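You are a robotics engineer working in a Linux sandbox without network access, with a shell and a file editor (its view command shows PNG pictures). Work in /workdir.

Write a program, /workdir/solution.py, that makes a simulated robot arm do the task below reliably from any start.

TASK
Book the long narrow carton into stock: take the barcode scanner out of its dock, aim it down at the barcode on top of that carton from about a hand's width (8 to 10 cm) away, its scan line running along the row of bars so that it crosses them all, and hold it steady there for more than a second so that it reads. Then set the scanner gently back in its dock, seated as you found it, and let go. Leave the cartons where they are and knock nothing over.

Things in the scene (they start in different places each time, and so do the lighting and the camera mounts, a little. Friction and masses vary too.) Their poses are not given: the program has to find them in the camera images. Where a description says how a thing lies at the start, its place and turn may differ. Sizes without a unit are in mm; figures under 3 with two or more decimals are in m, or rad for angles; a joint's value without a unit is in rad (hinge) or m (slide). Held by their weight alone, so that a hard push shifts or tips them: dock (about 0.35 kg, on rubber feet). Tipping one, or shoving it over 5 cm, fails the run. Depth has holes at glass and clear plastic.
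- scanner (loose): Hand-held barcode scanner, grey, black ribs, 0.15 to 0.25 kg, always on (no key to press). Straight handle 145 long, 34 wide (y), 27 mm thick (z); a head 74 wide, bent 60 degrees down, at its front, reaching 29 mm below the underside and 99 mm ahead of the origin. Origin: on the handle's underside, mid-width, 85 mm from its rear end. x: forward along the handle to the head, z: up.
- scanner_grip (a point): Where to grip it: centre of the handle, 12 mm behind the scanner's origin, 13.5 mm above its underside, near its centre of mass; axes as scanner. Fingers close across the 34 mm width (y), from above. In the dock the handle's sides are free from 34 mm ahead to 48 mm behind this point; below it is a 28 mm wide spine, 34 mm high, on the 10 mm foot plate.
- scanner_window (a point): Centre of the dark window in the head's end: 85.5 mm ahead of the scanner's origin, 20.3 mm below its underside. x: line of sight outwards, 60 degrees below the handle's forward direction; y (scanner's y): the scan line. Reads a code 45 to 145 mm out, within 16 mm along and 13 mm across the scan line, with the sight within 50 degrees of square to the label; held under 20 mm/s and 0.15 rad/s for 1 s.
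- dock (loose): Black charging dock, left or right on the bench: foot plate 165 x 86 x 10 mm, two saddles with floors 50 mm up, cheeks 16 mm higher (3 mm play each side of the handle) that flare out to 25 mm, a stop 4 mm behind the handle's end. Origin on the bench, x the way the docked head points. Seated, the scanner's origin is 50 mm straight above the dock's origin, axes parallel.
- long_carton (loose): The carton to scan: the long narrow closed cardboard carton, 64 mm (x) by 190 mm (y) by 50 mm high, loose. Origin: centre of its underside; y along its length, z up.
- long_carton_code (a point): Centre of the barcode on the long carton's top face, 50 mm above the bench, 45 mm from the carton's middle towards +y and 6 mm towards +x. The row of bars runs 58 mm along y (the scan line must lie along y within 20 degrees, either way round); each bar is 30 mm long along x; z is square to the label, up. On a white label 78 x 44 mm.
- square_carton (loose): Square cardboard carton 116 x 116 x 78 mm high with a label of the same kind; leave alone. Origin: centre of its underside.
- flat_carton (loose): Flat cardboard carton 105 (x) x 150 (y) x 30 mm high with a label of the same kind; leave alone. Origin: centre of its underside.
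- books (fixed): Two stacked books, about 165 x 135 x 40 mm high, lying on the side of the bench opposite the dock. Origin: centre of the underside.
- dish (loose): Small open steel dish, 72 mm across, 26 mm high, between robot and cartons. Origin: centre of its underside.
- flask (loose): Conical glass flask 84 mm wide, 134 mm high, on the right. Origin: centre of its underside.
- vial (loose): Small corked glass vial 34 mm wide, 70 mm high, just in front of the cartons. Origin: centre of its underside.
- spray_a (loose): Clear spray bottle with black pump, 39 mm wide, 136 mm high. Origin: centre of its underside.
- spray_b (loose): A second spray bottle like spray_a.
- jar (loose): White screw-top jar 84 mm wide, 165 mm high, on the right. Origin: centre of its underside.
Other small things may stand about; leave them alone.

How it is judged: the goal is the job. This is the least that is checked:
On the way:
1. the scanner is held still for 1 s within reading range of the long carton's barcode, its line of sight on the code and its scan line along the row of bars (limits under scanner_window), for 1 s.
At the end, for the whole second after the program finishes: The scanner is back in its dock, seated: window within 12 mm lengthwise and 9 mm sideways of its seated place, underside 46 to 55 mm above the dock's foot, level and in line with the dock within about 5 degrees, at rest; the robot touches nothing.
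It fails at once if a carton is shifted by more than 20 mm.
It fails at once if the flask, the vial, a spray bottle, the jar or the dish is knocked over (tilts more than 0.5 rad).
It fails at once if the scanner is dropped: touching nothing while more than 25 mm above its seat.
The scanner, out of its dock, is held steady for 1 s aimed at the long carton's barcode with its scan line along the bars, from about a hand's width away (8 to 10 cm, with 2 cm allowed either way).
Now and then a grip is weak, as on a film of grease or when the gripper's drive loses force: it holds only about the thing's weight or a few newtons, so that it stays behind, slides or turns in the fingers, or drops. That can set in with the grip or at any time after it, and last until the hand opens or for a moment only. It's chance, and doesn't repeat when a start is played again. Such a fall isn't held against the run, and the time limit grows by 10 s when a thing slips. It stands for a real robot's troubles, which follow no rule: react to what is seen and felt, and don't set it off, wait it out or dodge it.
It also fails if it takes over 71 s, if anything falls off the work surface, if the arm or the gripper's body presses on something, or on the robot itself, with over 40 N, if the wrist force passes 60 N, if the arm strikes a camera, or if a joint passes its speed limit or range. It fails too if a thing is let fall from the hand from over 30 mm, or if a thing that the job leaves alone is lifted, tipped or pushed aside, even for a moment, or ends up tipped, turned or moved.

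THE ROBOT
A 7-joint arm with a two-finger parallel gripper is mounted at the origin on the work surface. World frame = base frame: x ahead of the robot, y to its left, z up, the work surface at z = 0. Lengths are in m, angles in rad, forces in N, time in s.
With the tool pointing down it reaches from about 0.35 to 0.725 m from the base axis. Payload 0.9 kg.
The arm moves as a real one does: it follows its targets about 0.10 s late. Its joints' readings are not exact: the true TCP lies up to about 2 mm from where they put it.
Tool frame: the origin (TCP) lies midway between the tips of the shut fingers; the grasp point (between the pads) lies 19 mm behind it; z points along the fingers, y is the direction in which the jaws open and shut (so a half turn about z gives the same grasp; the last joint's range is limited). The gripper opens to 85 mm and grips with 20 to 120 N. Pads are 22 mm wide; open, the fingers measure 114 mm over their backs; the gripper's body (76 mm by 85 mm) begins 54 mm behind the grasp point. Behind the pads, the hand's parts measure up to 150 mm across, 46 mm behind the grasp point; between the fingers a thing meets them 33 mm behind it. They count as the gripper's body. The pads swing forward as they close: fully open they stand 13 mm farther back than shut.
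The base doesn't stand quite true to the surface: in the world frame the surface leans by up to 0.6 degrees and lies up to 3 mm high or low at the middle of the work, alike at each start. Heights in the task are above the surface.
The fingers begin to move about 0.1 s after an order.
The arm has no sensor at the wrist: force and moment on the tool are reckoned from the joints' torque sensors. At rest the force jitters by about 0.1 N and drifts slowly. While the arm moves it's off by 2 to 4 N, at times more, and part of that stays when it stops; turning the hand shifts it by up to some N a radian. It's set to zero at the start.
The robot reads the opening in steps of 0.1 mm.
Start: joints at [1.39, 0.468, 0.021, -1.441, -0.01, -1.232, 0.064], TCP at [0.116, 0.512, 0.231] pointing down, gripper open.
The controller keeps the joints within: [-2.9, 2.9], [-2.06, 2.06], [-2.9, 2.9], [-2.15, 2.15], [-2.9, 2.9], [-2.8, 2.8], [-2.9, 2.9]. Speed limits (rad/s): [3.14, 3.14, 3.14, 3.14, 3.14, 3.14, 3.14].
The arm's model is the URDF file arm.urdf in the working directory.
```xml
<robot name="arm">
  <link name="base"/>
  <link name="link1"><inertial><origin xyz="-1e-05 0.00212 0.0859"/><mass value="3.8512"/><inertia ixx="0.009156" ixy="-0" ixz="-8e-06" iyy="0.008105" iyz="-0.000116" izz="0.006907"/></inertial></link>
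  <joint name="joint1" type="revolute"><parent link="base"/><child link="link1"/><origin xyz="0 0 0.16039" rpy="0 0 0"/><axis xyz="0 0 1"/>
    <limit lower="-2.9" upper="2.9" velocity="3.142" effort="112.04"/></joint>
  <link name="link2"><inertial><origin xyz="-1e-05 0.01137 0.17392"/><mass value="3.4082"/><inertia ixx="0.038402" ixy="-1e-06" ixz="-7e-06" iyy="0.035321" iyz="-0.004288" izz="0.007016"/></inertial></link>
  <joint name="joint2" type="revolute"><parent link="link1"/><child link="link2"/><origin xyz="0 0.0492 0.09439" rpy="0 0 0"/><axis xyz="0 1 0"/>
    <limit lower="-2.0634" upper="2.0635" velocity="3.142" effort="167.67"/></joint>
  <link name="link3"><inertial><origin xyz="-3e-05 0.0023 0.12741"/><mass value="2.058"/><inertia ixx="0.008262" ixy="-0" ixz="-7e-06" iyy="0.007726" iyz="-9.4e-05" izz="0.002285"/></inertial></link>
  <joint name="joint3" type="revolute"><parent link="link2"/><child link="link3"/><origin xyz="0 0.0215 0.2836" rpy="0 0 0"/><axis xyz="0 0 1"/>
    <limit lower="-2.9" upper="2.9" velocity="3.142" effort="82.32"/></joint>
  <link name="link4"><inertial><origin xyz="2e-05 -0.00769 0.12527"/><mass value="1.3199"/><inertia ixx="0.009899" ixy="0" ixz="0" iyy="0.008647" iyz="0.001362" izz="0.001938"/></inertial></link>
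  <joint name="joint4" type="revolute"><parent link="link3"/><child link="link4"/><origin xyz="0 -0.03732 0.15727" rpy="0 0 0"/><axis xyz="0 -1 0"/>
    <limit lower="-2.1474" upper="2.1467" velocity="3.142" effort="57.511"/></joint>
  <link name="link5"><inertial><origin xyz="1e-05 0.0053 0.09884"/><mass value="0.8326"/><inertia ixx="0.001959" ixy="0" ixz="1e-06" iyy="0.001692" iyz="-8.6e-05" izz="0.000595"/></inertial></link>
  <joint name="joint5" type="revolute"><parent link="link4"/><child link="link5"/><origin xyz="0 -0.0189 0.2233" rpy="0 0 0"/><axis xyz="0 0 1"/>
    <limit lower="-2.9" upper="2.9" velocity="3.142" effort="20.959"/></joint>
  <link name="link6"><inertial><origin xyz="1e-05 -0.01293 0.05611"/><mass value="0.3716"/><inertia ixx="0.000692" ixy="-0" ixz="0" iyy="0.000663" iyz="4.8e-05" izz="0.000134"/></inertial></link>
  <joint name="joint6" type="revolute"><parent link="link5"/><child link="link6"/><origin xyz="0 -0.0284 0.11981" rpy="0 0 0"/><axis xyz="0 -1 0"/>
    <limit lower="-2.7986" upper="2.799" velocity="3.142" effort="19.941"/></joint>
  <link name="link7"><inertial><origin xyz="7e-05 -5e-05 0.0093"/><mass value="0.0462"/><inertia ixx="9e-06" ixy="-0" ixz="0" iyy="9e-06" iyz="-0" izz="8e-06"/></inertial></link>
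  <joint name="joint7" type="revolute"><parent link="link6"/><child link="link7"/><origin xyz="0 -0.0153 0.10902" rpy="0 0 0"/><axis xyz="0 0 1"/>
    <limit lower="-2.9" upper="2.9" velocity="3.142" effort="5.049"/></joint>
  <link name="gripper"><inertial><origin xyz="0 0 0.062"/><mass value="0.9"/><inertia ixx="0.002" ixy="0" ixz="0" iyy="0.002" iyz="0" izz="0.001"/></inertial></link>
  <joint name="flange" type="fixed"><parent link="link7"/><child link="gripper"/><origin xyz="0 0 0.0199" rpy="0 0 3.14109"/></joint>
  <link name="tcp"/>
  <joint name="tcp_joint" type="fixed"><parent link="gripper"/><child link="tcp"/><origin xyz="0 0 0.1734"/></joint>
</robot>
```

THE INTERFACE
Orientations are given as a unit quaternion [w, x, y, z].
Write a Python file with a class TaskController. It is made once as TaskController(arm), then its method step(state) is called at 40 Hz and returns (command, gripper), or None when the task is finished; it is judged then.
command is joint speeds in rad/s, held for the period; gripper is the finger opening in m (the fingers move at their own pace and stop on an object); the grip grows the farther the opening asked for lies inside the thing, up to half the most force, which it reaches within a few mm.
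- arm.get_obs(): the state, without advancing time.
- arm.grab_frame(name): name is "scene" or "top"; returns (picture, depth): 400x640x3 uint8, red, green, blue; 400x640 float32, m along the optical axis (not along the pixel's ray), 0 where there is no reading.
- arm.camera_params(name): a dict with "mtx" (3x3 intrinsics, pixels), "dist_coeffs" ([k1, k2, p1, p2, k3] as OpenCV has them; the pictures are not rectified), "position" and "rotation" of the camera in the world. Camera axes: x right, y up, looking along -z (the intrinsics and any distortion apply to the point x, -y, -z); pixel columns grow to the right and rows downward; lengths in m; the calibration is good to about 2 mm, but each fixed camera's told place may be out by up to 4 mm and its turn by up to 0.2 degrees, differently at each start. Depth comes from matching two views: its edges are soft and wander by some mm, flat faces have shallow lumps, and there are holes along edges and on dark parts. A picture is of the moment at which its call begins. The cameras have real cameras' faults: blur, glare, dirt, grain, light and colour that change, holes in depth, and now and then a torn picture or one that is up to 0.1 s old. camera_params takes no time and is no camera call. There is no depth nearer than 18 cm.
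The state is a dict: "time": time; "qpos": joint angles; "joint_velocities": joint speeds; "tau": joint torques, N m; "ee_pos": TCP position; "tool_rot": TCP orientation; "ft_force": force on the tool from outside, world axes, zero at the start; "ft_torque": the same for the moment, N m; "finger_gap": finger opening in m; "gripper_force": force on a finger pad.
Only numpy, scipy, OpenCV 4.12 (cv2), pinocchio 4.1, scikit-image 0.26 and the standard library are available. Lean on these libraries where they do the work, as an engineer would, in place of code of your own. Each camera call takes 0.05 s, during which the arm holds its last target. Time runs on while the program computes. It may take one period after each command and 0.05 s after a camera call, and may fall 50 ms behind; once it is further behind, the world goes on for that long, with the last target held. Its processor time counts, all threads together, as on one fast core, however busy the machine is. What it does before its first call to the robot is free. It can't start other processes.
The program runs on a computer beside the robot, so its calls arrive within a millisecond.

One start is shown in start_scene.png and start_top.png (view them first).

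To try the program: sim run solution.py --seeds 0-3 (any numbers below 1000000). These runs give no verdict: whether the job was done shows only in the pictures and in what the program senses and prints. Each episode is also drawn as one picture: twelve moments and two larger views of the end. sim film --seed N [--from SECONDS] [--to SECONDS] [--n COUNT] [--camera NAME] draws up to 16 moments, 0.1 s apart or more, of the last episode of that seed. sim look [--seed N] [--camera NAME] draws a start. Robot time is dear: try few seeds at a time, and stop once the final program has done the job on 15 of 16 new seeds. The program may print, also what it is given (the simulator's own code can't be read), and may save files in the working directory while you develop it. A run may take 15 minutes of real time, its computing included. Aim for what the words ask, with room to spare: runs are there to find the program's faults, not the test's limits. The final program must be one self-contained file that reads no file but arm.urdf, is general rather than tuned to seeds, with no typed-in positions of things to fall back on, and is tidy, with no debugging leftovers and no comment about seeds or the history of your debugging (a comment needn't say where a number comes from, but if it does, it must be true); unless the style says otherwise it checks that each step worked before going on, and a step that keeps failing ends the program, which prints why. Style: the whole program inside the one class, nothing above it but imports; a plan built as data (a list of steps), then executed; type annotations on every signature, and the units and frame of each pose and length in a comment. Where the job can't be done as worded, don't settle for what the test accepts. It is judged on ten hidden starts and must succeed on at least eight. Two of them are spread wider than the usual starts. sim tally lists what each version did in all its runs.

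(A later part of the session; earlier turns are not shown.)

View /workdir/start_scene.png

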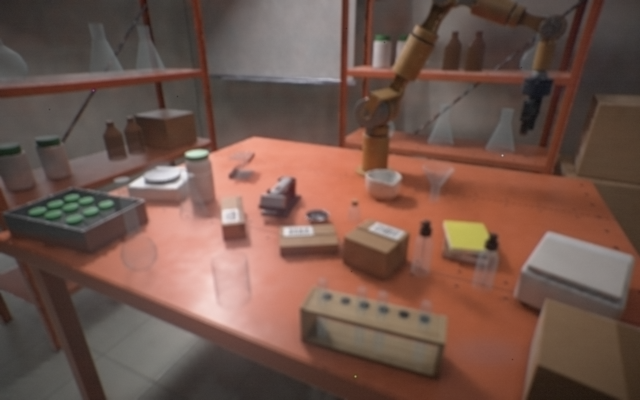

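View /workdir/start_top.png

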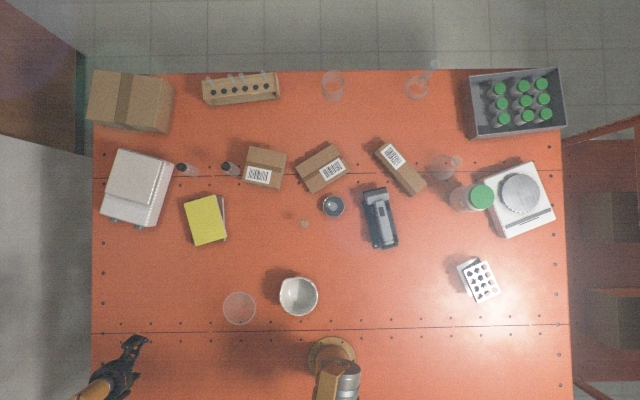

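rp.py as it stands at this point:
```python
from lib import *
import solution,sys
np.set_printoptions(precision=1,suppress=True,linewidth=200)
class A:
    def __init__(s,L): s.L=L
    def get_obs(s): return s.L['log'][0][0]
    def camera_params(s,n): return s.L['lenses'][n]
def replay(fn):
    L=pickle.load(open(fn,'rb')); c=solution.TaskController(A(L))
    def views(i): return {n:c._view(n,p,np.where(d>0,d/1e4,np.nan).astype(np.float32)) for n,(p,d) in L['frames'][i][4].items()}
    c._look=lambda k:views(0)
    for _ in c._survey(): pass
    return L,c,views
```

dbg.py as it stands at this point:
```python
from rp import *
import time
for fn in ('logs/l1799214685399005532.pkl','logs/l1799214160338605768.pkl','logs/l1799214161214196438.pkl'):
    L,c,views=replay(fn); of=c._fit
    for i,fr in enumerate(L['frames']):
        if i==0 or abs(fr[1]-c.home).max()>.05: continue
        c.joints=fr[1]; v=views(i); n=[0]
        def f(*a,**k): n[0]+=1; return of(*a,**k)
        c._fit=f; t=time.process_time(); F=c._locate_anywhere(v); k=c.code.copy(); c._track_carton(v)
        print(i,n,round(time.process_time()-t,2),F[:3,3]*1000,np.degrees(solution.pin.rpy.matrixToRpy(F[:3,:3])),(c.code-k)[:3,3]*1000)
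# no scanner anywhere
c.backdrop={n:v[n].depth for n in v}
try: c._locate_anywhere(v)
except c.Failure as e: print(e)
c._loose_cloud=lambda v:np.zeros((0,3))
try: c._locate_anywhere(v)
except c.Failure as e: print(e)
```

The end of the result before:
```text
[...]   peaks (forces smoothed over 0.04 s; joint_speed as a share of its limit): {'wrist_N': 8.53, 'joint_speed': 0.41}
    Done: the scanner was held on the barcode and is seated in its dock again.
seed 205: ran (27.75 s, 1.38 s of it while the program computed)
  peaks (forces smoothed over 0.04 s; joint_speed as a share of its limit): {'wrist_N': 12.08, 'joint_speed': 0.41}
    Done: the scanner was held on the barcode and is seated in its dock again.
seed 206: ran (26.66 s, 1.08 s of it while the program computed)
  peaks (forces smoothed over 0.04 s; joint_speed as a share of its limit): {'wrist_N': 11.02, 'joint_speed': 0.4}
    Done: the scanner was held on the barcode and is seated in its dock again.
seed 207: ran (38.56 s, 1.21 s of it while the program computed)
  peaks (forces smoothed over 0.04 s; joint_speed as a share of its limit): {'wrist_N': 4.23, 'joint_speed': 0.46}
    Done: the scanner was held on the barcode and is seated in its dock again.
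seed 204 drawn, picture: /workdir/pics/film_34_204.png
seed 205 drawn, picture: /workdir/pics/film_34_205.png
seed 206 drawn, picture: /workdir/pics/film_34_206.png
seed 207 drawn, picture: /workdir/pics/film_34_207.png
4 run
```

```bash
cd /workdir; cat > mont.py <<'E'
import cv2,glob,sys,numpy as np
rows=[]
for s in sys.argv[1:]:
    im=cv2.imread(sorted(glob.glob(f'pics/film_*_{s}.png'))[-1])
    a=np.vstack([im[225:450,300:600],im[225:450,600:900]]); st=np.vstack([im[0:225,0:300],im[225:450,900:1200]])
    r=np.hstack([st,a,im[675:1125]]); cv2.putText(r,s,(620,440),0,1,(0,255,255),2); rows.append(r)
cv2.imwrite('pics/m.png' if int(sys.argv[1])%8==0 else 'pics/n.png',np.vstack(rows))
E
python mont.py 200 201 202 203; python mont.py 204 205 206 207
```

View /workdir/pics/m.png

View /workdir/pics/n.png

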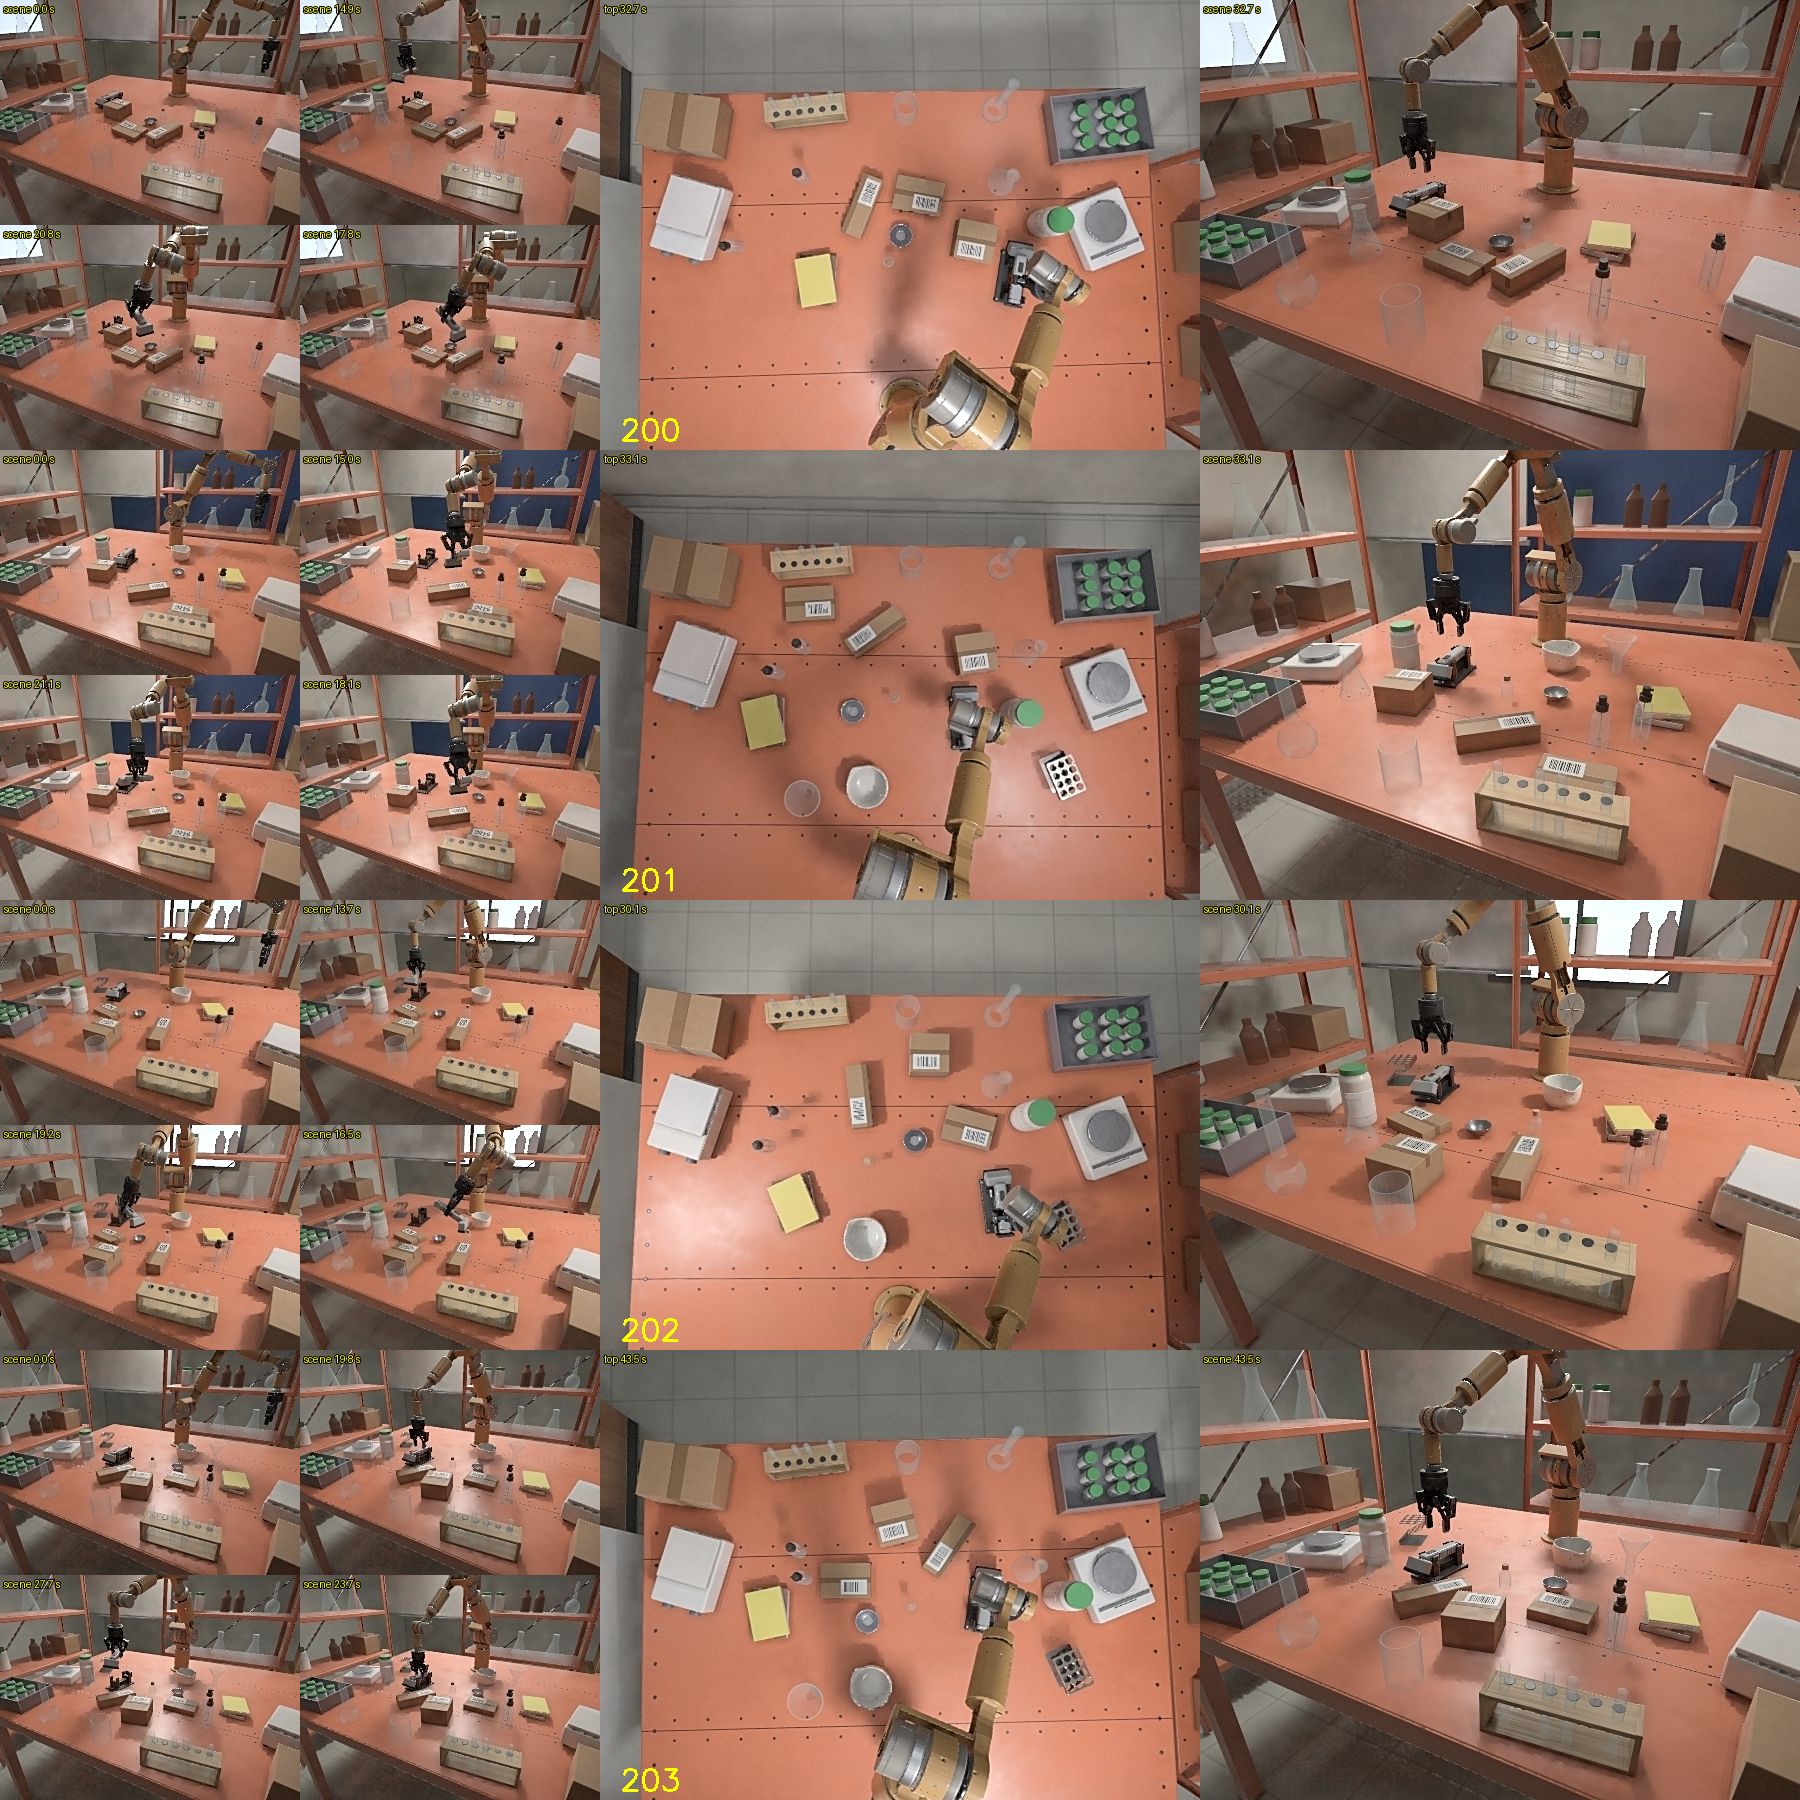

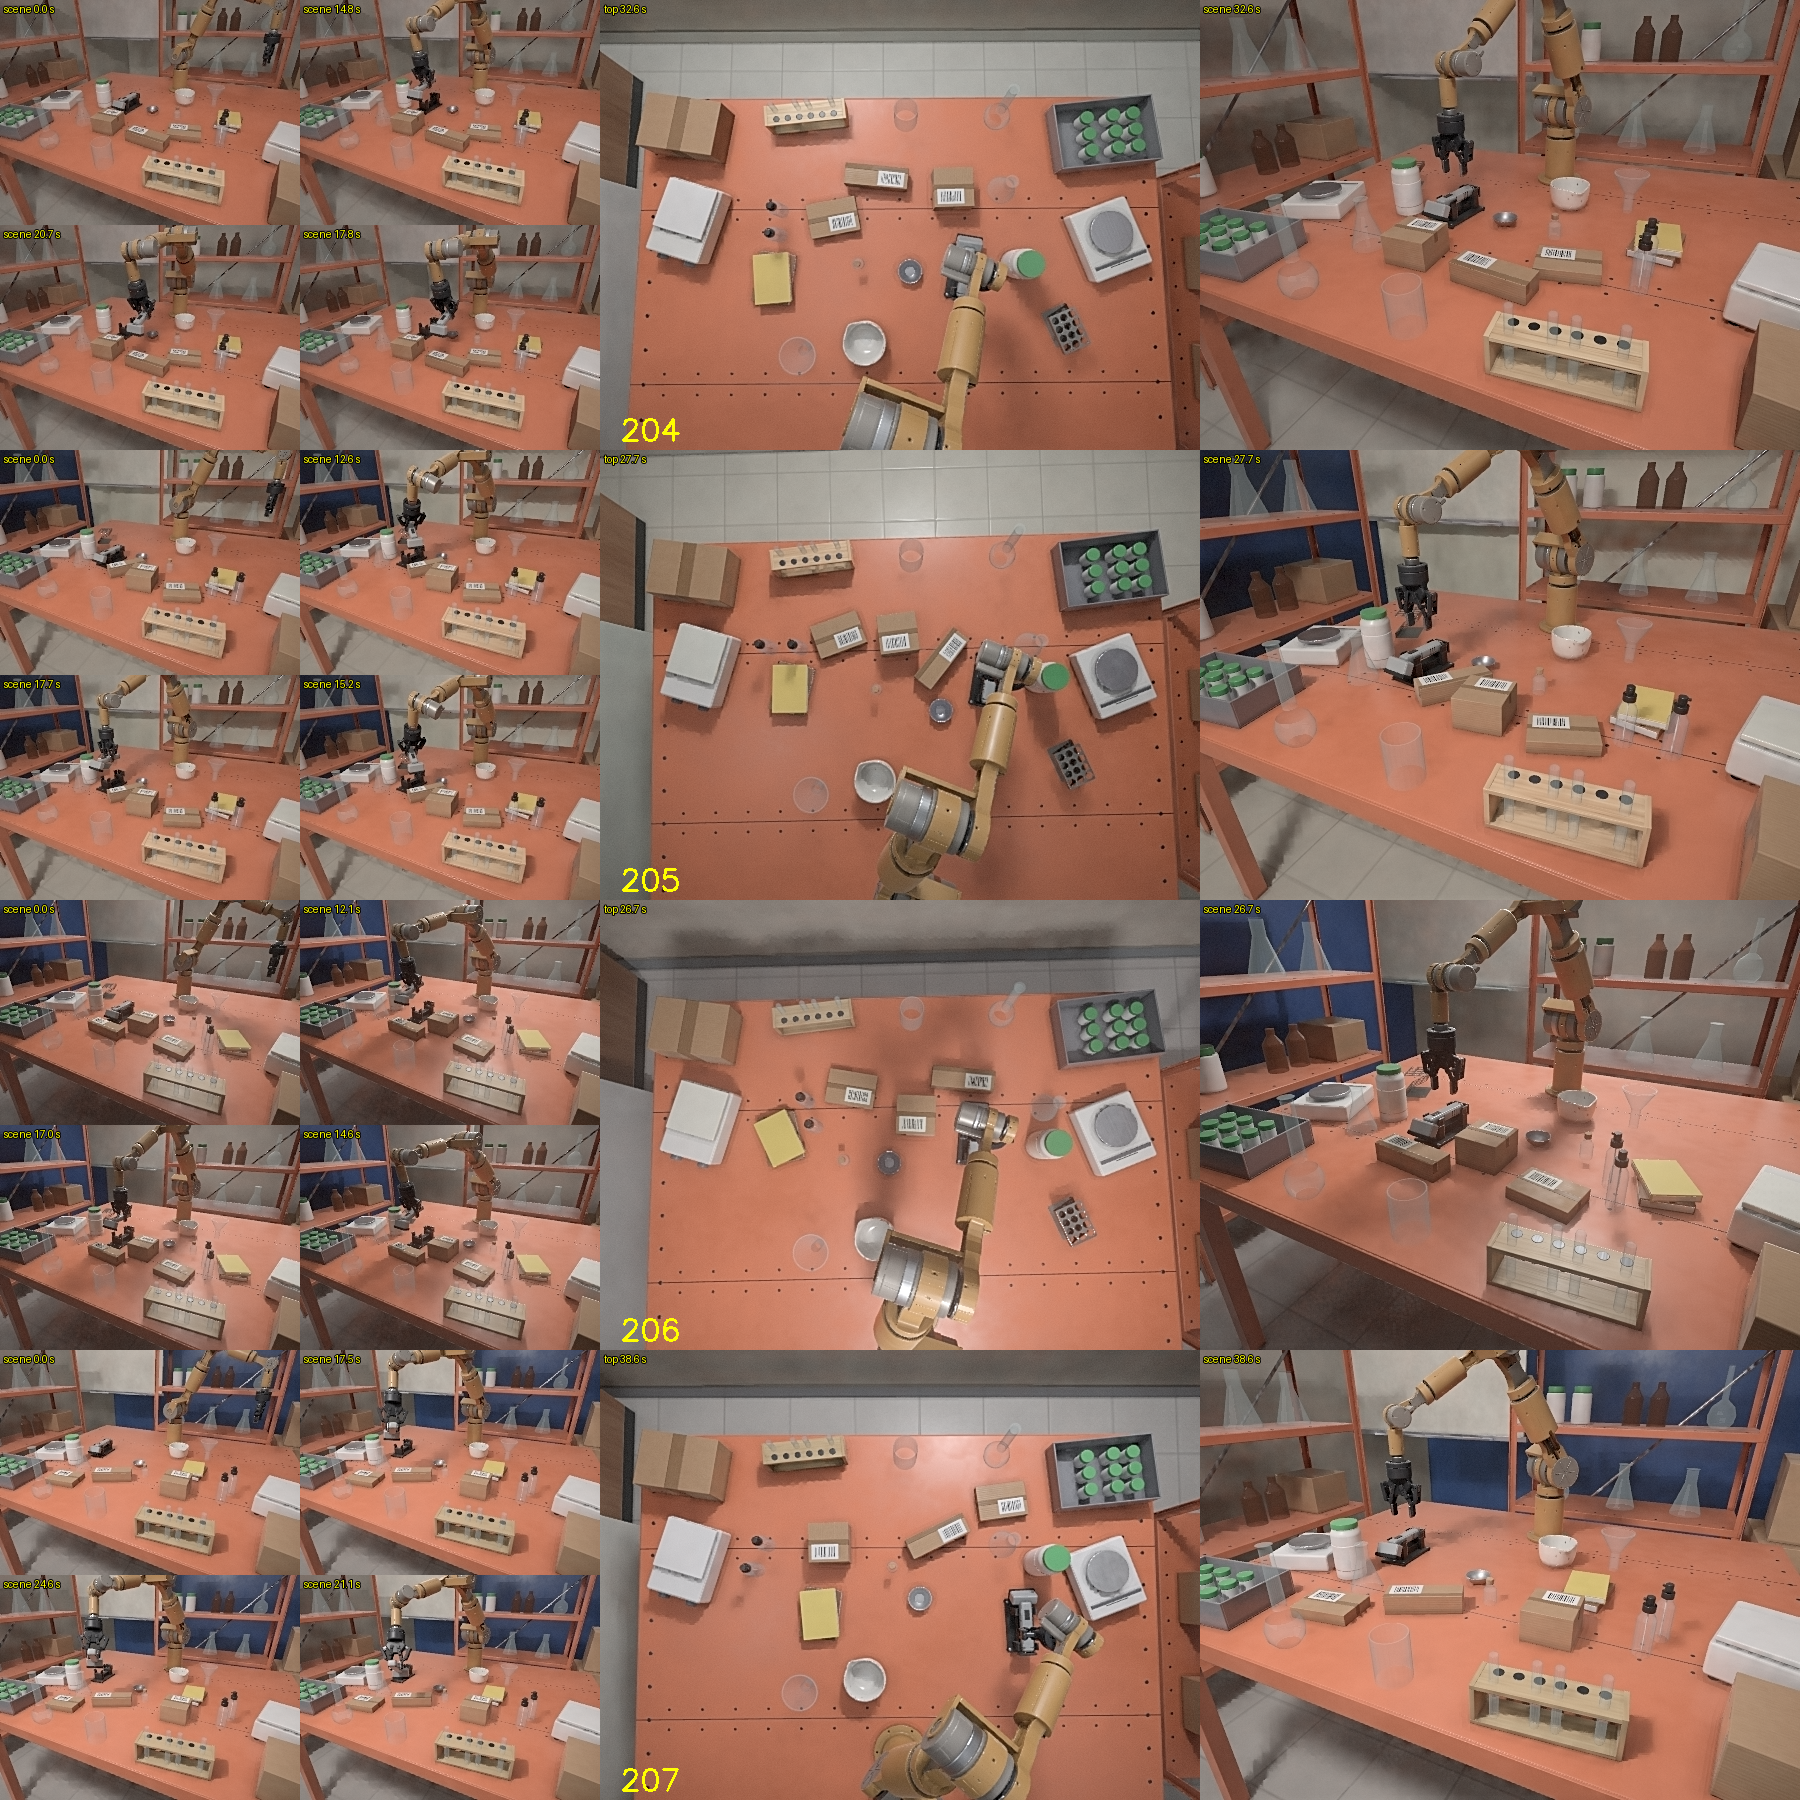

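```bash
cd /workdir; sim run solution.py --seeds 208-211 | grep -v '^  printed'; sim run solution.py --seeds 212-215 | grep -v '^  printed'; python mont.py 208 209 210 211; python mont.py 212 213 214 215
```

View /workdir/pics/film_34_207.png

```text
seed 208: ran (33.91 s, 1.31 s of it while the program computed)
  peaks (forces smoothed over 0.04 s; joint_speed as a share of its limit): {'wrist_N': 5.29, 'joint_speed': 0.43}
    Done: the scanner was held on the barcode and is seated in its dock again.
seed 209: ran (31.47 s, 1.19 s of it while the program computed)
  peaks (forces smoothed over 0.04 s; joint_speed as a share of its limit): {'wrist_N': 6.38, 'joint_speed': 0.34}
    Done: the scanner was held on the barcode and is seated in its dock again.
seed 210: ran (31.36 s, 1.86 s of it while the program computed)
  peaks (forces smoothed over 0.04 s; joint_speed as a share of its limit): {'wrist_N': 4.08, 'joint_speed': 0.27}
    Done: the scanner was held on the barcode and is seated in its dock again.
seed 211: ran (33.85 s, 1.48 s of it while the program computed)
  peaks (forces smoothed over 0.04 s; joint_speed as a share of its limit): {'wrist_N': 3.29, 'joint_speed': 0.44}
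    Done: the scanner was held on the barcode and is seated in its dock again.
seed 208 drawn, picture: /workdir/pics/film_38_208.png
seed 209 drawn, picture: /workdir/pics/film_38_209.png
seed 210 drawn, picture: /workdir/pics/film_38_210.png
seed 211 drawn, picture: /workdir/pics/film_38_211.png
4 run
seed 212: ran (34.61 s, 1.08 s of it while the program computed)
  peaks (forces smoothed over 0.04 s; joint_speed as a share of its limit): {'wrist_N': 5.43, 'joint_speed': 0.44}
    Done: the scanner was held on the barcode and is seated in its dock again.
seed 213: ran (36.51 s, 1.18 s of it while the program computed)
  peaks (forces smoothed over 0.04 s; joint_speed as a share of its limit): {'wrist_N': 13.09, 'joint_speed': 0.35}
    7.4 s: 'grip' failed: no firm grip: gap 34 mm, force 6 N
    10.1 s: 'confirm' failed: the barcode has not been read yet
    Done: the scanner was held on the barcode and is seated in its dock again.
seed 214: ran (42.89 s, 1.19 s of it while the program computed)
  peaks (forces smoothed over 0.04 s; joint_speed as a share of its limit): {'wrist_N': 3.47, 'joint_speed': 0.42}
    11.6 s: 'grip' failed: no firm grip: gap 34 mm, force 12 N
    14.3 s: 'confirm' failed: the barcode has not been read yet
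    Done: the scanner was held on the barcode and is seated in its dock again.
seed 215: ran (33.68 s, 1.26 s of it while the program computed)
  peaks (forces smoothed over 0.04 s; joint_speed as a share of its limit): {'wrist_N': 5.83, 'joint_speed': 0.43}
    Done: the scanner was held on the barcode and is seated in its dock again.
seed 212 drawn, picture: /workdir/pics/film_42_212.png
seed 213 drawn, picture: /workdir/pics/film_42_213.png
seed 214 drawn, picture: /workdir/pics/film_42_214.png
seed 215 drawn, picture: /workdir/pics/film_42_215.png
4 run
```

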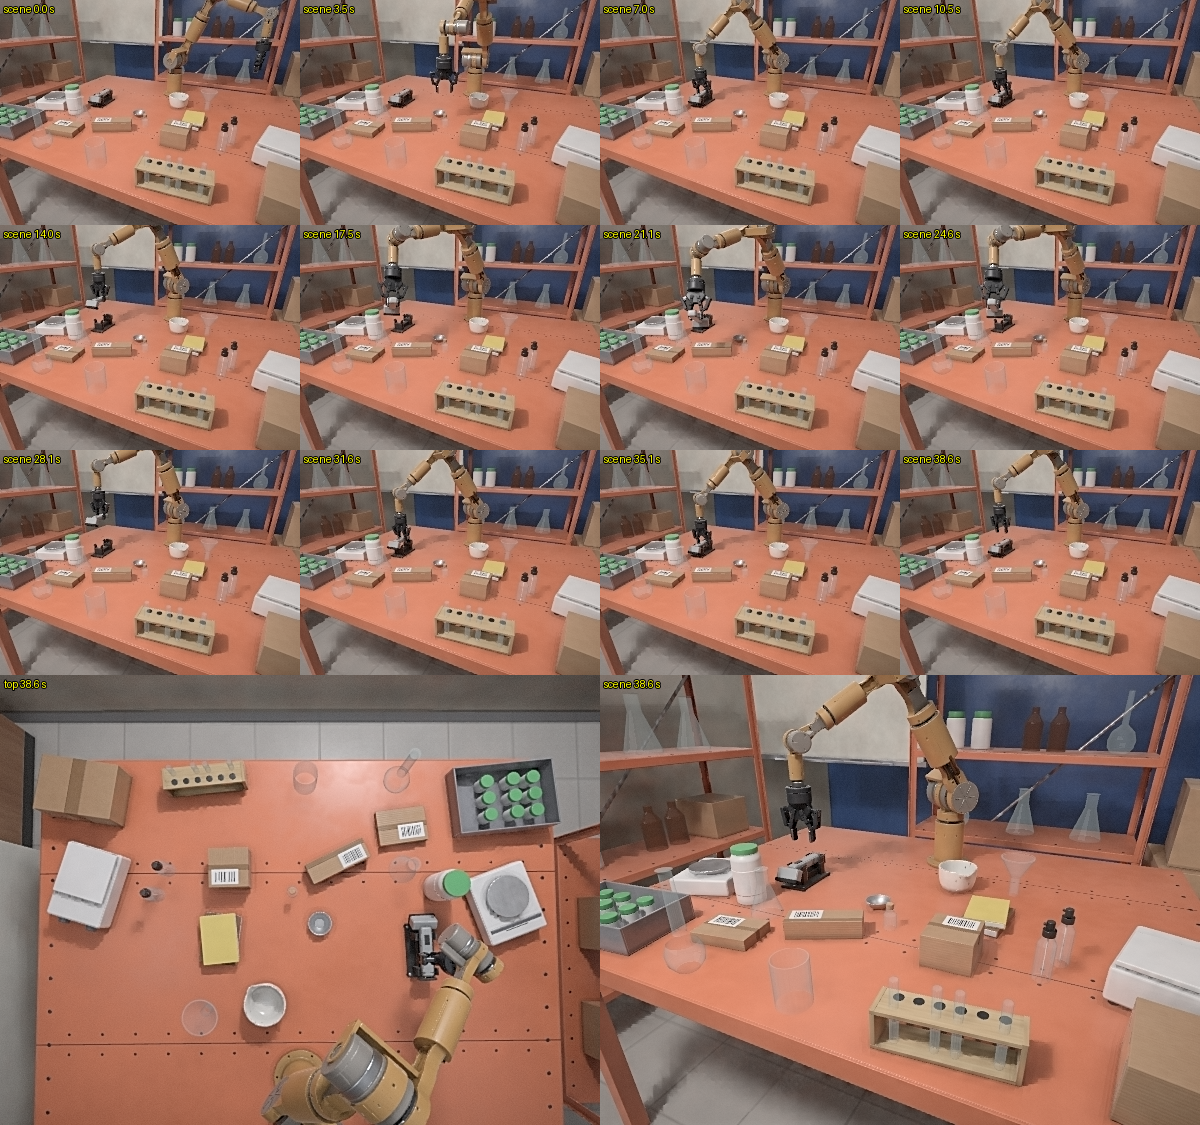

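View /workdir/pics/m.png

View /workdir/pics/n.png

```bash
cd /workdir; md5sum solution.py; sim tally; grep -n "print\|lambda\|seed\|open(" solution.py; python - <<'E'
import ast
t=ast.parse(open('/workdir/solution.py').read())
print([type(n).__name__ for n in t.body])
print('unannotated:',[f.name for f in ast.walk(t) if isinstance(f,ast.FunctionDef) and (f.returns is None or any(a.annotation is None and a.arg not in('self','cls') for a in f.args.args))])
s=open('/workdir/solution.py').read()
print('unused:',[f.name for f in ast.walk(t) if isinstance(f,ast.FunctionDef) and s.count(f.name)<2])
E
mkdir -p dev; mv *.txt dev*.py dbg*.py ih*.py v?.py rp.py off.py lib.py sig.py salv.py rec.py sweep.py marg.py hull.py audit.py mont.py ed.py edit1.py data logs dev/; rm -rf __pycache__; ls
```

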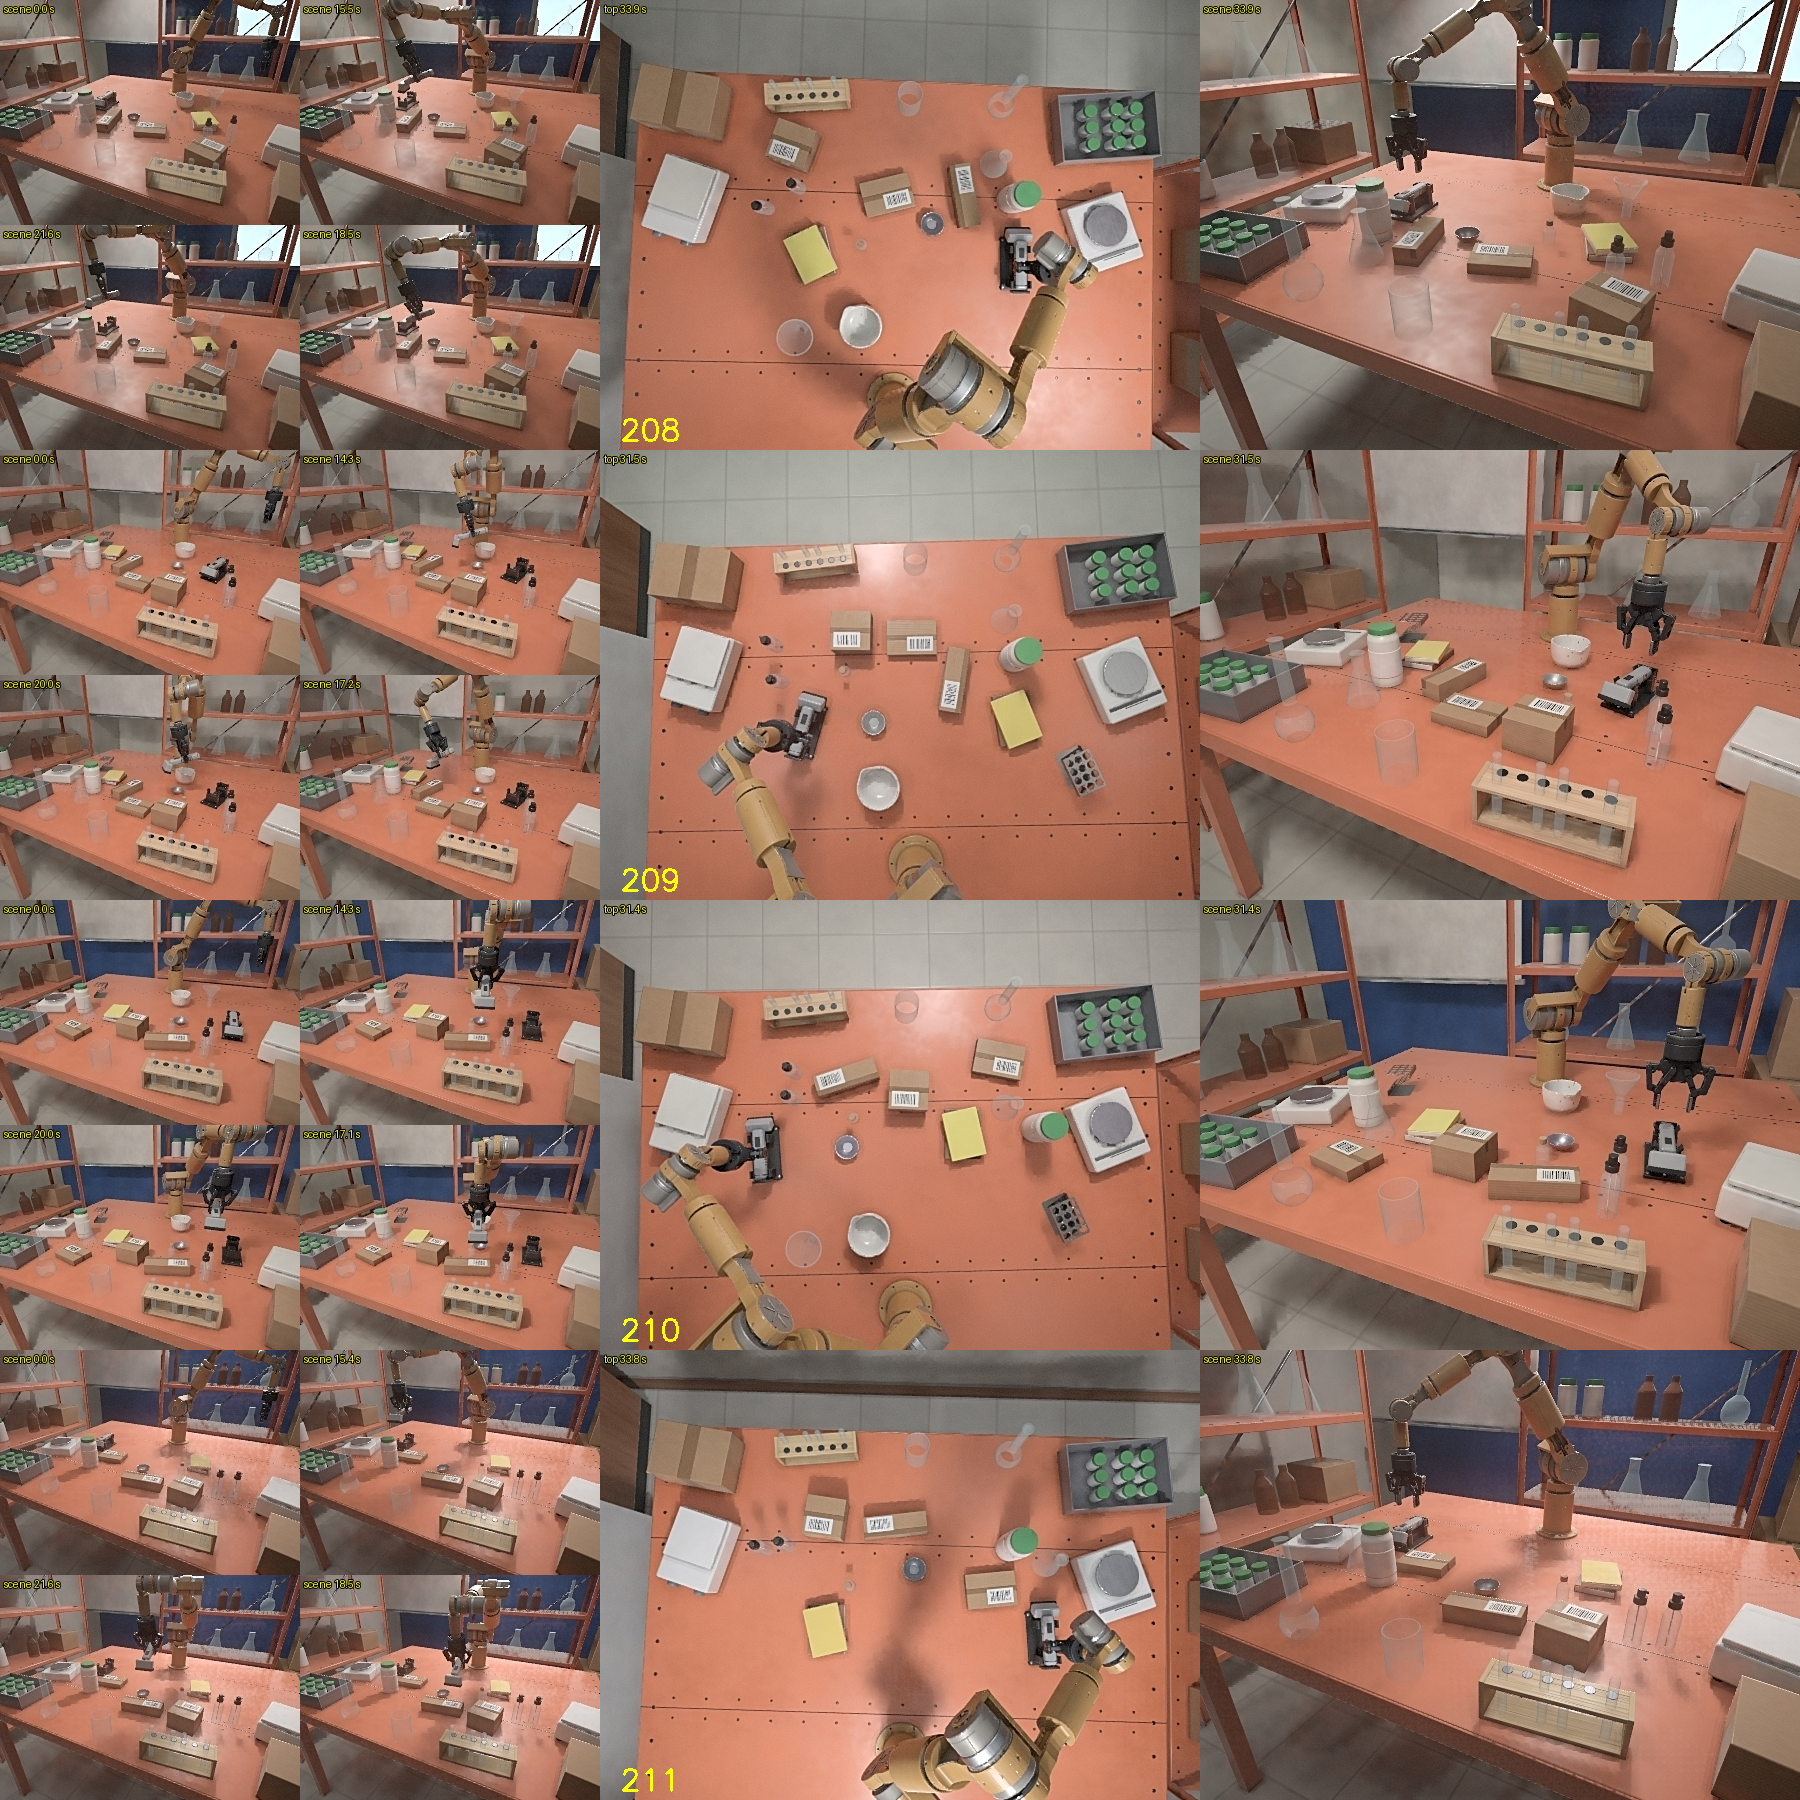

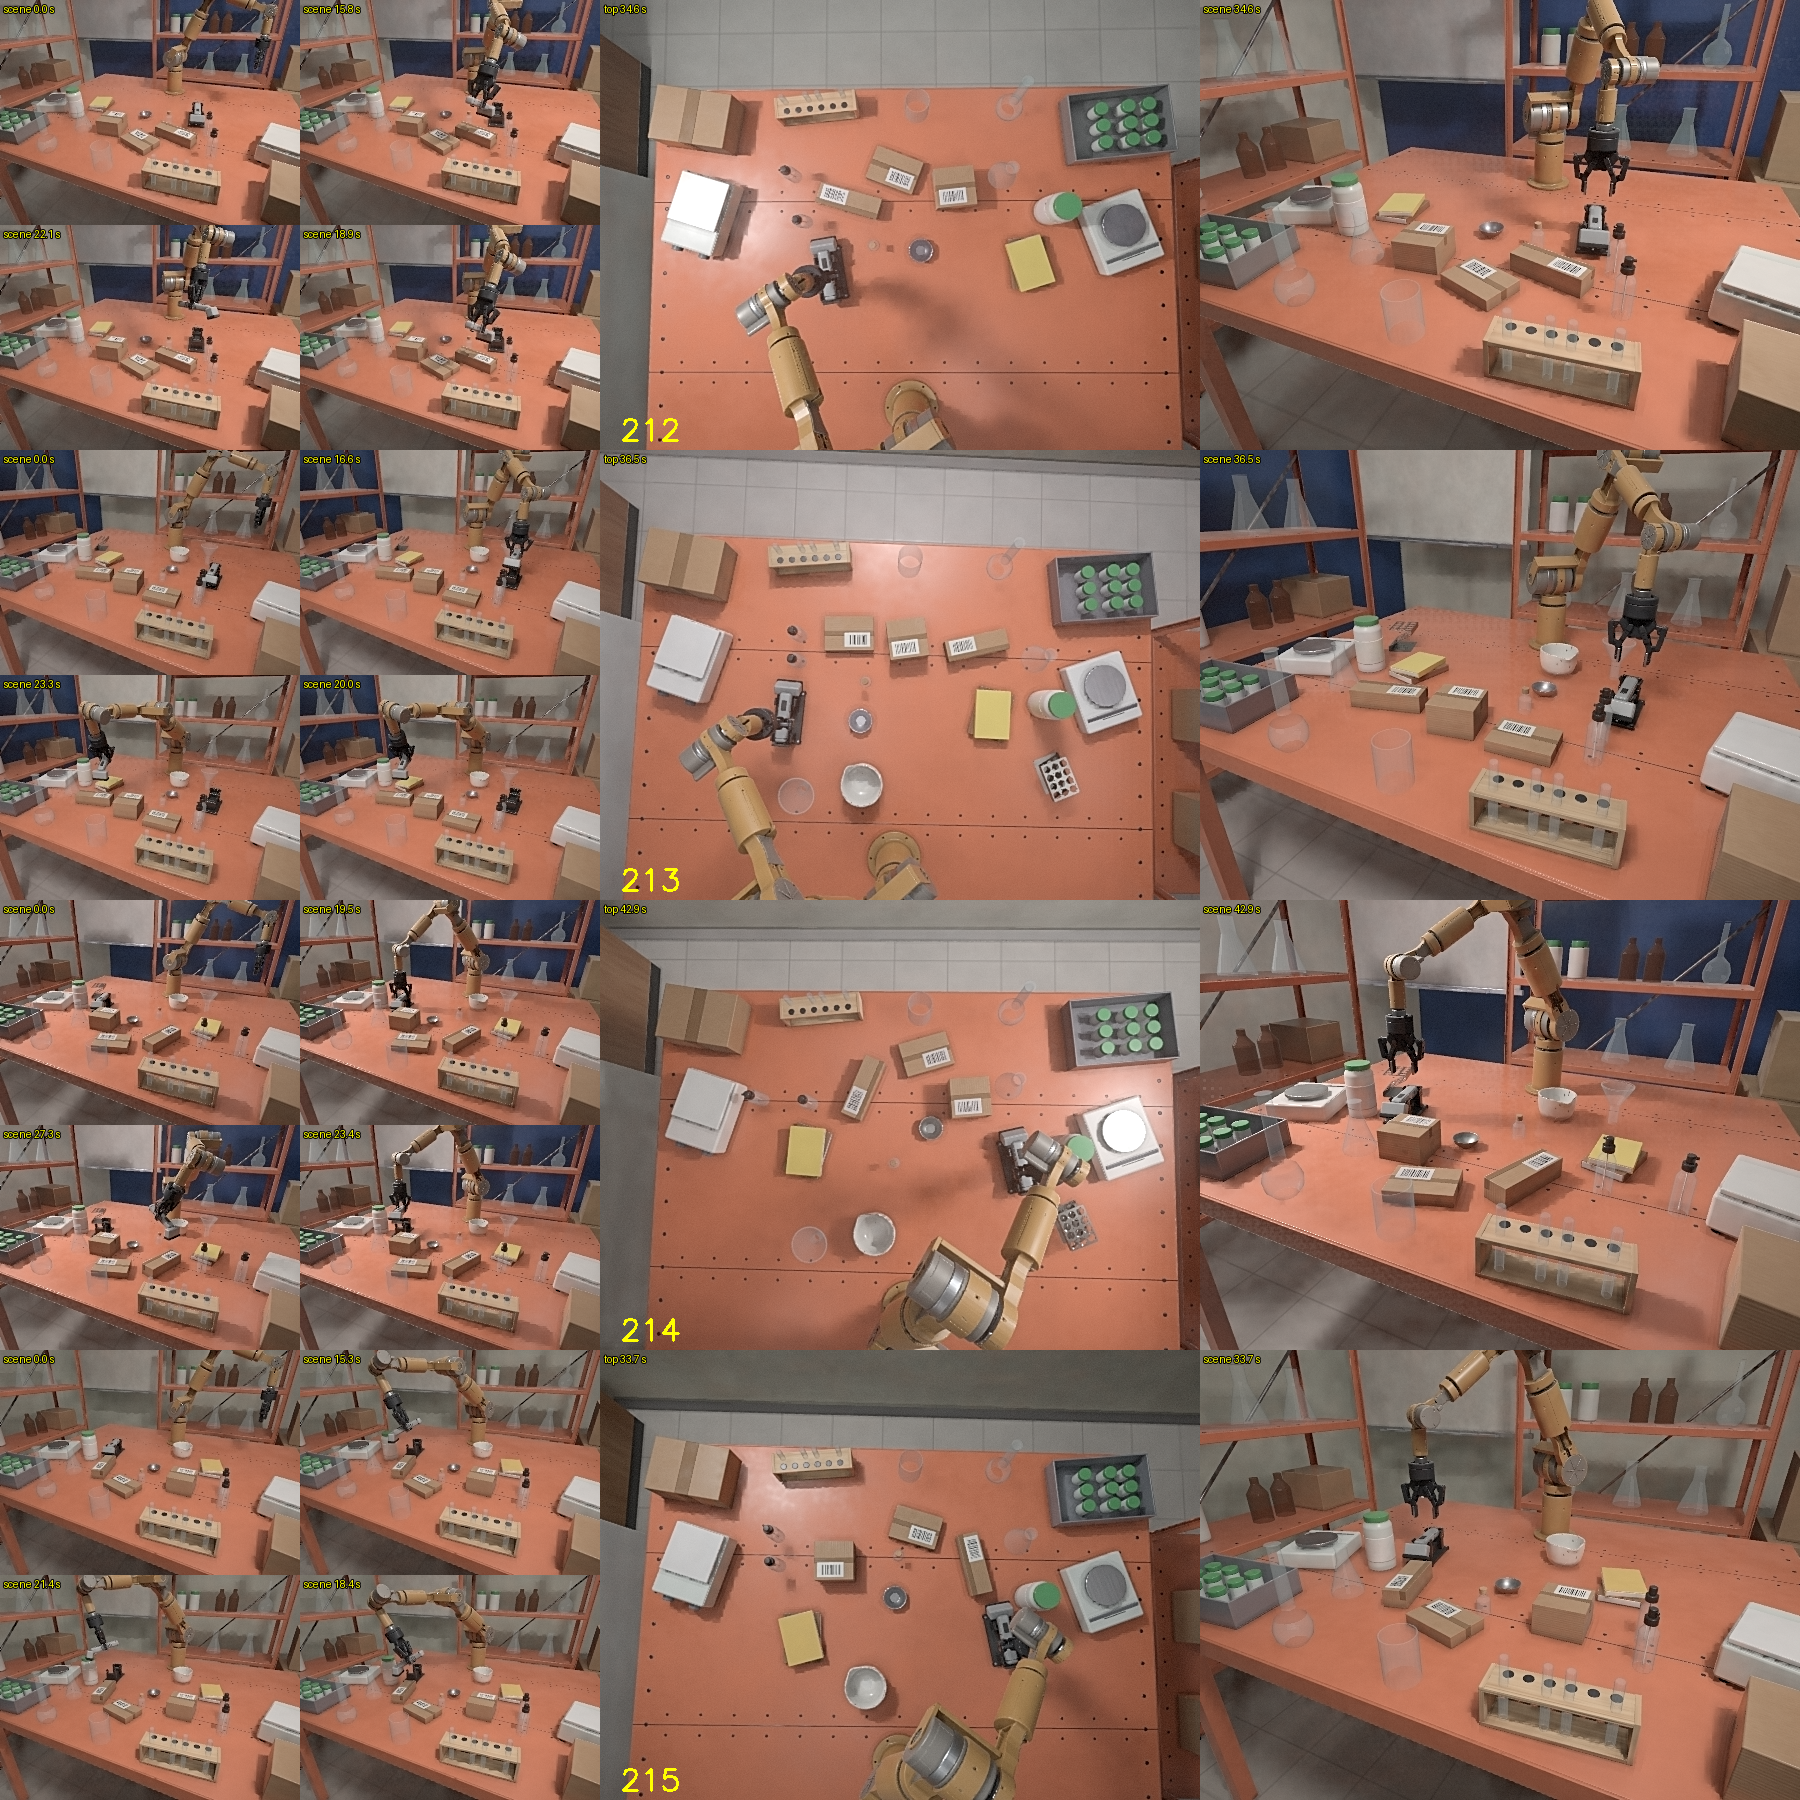

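```text
fc379b280f3be21636334964171a7a28  solution.py
version 1, rec.py: 8 runs, on seeds 0-7; peak wrist force 0 N, highest fall 0 mm, largest shift of a thing to be left alone 0 mm
version 2, dev.py: 3 runs, on seeds 0-2; peak wrist force 18 N, highest fall 0 mm, largest shift of a thing to be left alone 0 mm
version 3, dev.py: 4 runs, on seeds 4-7; peak wrist force 16 N, highest fall 0 mm, largest shift of a thing to be left alone 0 mm
version 4, devA.py: 2 runs, on seeds 8-9; peak wrist force 16 N, highest fall 113 mm, largest shift of a thing to be left alone 1 mm
version 5, devA.py: 1 runs, on seeds 10; peak wrist force 6 N, highest fall 0 mm, largest shift of a thing to be left alone 0 mm
version 6, devB.py: 1 runs, on seeds 11; peak wrist force 9 N, highest fall 56 mm, largest shift of a thing to be left alone 0 mm
version 7, devC.py: 1 runs, on seeds 12; peak wrist force 38 N, highest fall 50 mm, largest shift of a thing to be left alone 0 mm
version 8, devB.py: 1 runs, on seeds 11; peak wrist force 9 N, highest fall 55 mm, largest shift of a thing to be left alone 0 mm
version 9, devC.py: 1 runs, on seeds 12; peak wrist force 2 N, highest fall 50 mm, largest shift of a thing to be left alone 0 mm
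version 10, dev.py: 4 runs, on seeds 100-103; peak wrist force 15 N, highest fall 0 mm, largest shift of a thing to be left alone 0 mm
version 11, solution.py as it stands: 16 runs, on seeds 200-215; peak wrist force 13 N, highest fall 0 mm, largest shift of a thing to be left alone 0 mm
164:                print(f"{self.state['time']:.1f} s: '{step.name}' failed: {failure}")
167:                    print(f"Giving up: '{step.name}' failed {self.MAX_TRIES} times: {failure}")
170:                    print("Giving up: no time is left for another try.")
173:        print("Done: the scanner was held on the barcode and is seated in its dock again.")
['Import', 'ImportFrom', 'ImportFrom', 'Import', 'Import', 'Import', 'ImportFrom', 'ImportFrom', 'ImportFrom', 'ImportFrom', 'ImportFrom', 'ClassDef']
unannotated: []
unused: ['__init__']
arm.urdf
dev
pics
solution.py
start_scene.png
start_top.png
```

```bash
cd /workdir; cat > dev/dbg6.py <<'E'
from rp import *
for fn in ('l1799214974471492614','l1799214160338605768','l1799214161214196438'):
    L,c,views=replay(f'dev/logs/{fn}.pkl'); fr=L['frames'][2]; c.state=fr[0]; c.joints=fr[1].copy(); seq=[2,3]; c._look=lambda k:views(seq.pop(0)); d,k=c.dock.copy(),c.code.copy()
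    for v in c._find(): c.joints=c.joints+v*.025
    print(c.scanner[:3,3]*1000,np.degrees(solution.pin.rpy.matrixToRpy(c.scanner[:3,:3])),c._apart(d,c.dock)[0],c._apart(k,c.code)[0])
E
PYTHONDONTWRITEBYTECODE=1 PYTHONPATH=.:dev python dev/dbg6.py; md5sum solution.py
```

```text
fc379b280f3be21636334964171a7a28  solution.py
Traceback (most recent call last):
  File "/workdir/dev/dbg6.py", line 1, in <module>
    from rp import *
  File "/workdir/dev/rp.py", line 1, in <module>
    from lib import *
  File "/workdir/dev/lib.py", line 1, in <module>
    import numpy as np, pickle, glob, cv2
ModuleNotFoundError: No module named 'cv2'
```

```bash
cd /workdir; PYTHONDONTWRITEBYTECODE=1 PYTHONPATH=.:dev:$PYTHONPATH python dev/dbg6.py
```

```text
[540.5 159.5  37.9] [ -0.5 -29.8  19.7] 0.0 0.0
[ 485.  -184.8   38.4] [  2.2 -15.9  -4.1] 0.0 0.0
[589.9 103.7  38.7] [  1.5 -28.3 -65.4] 0.0 0.0
```

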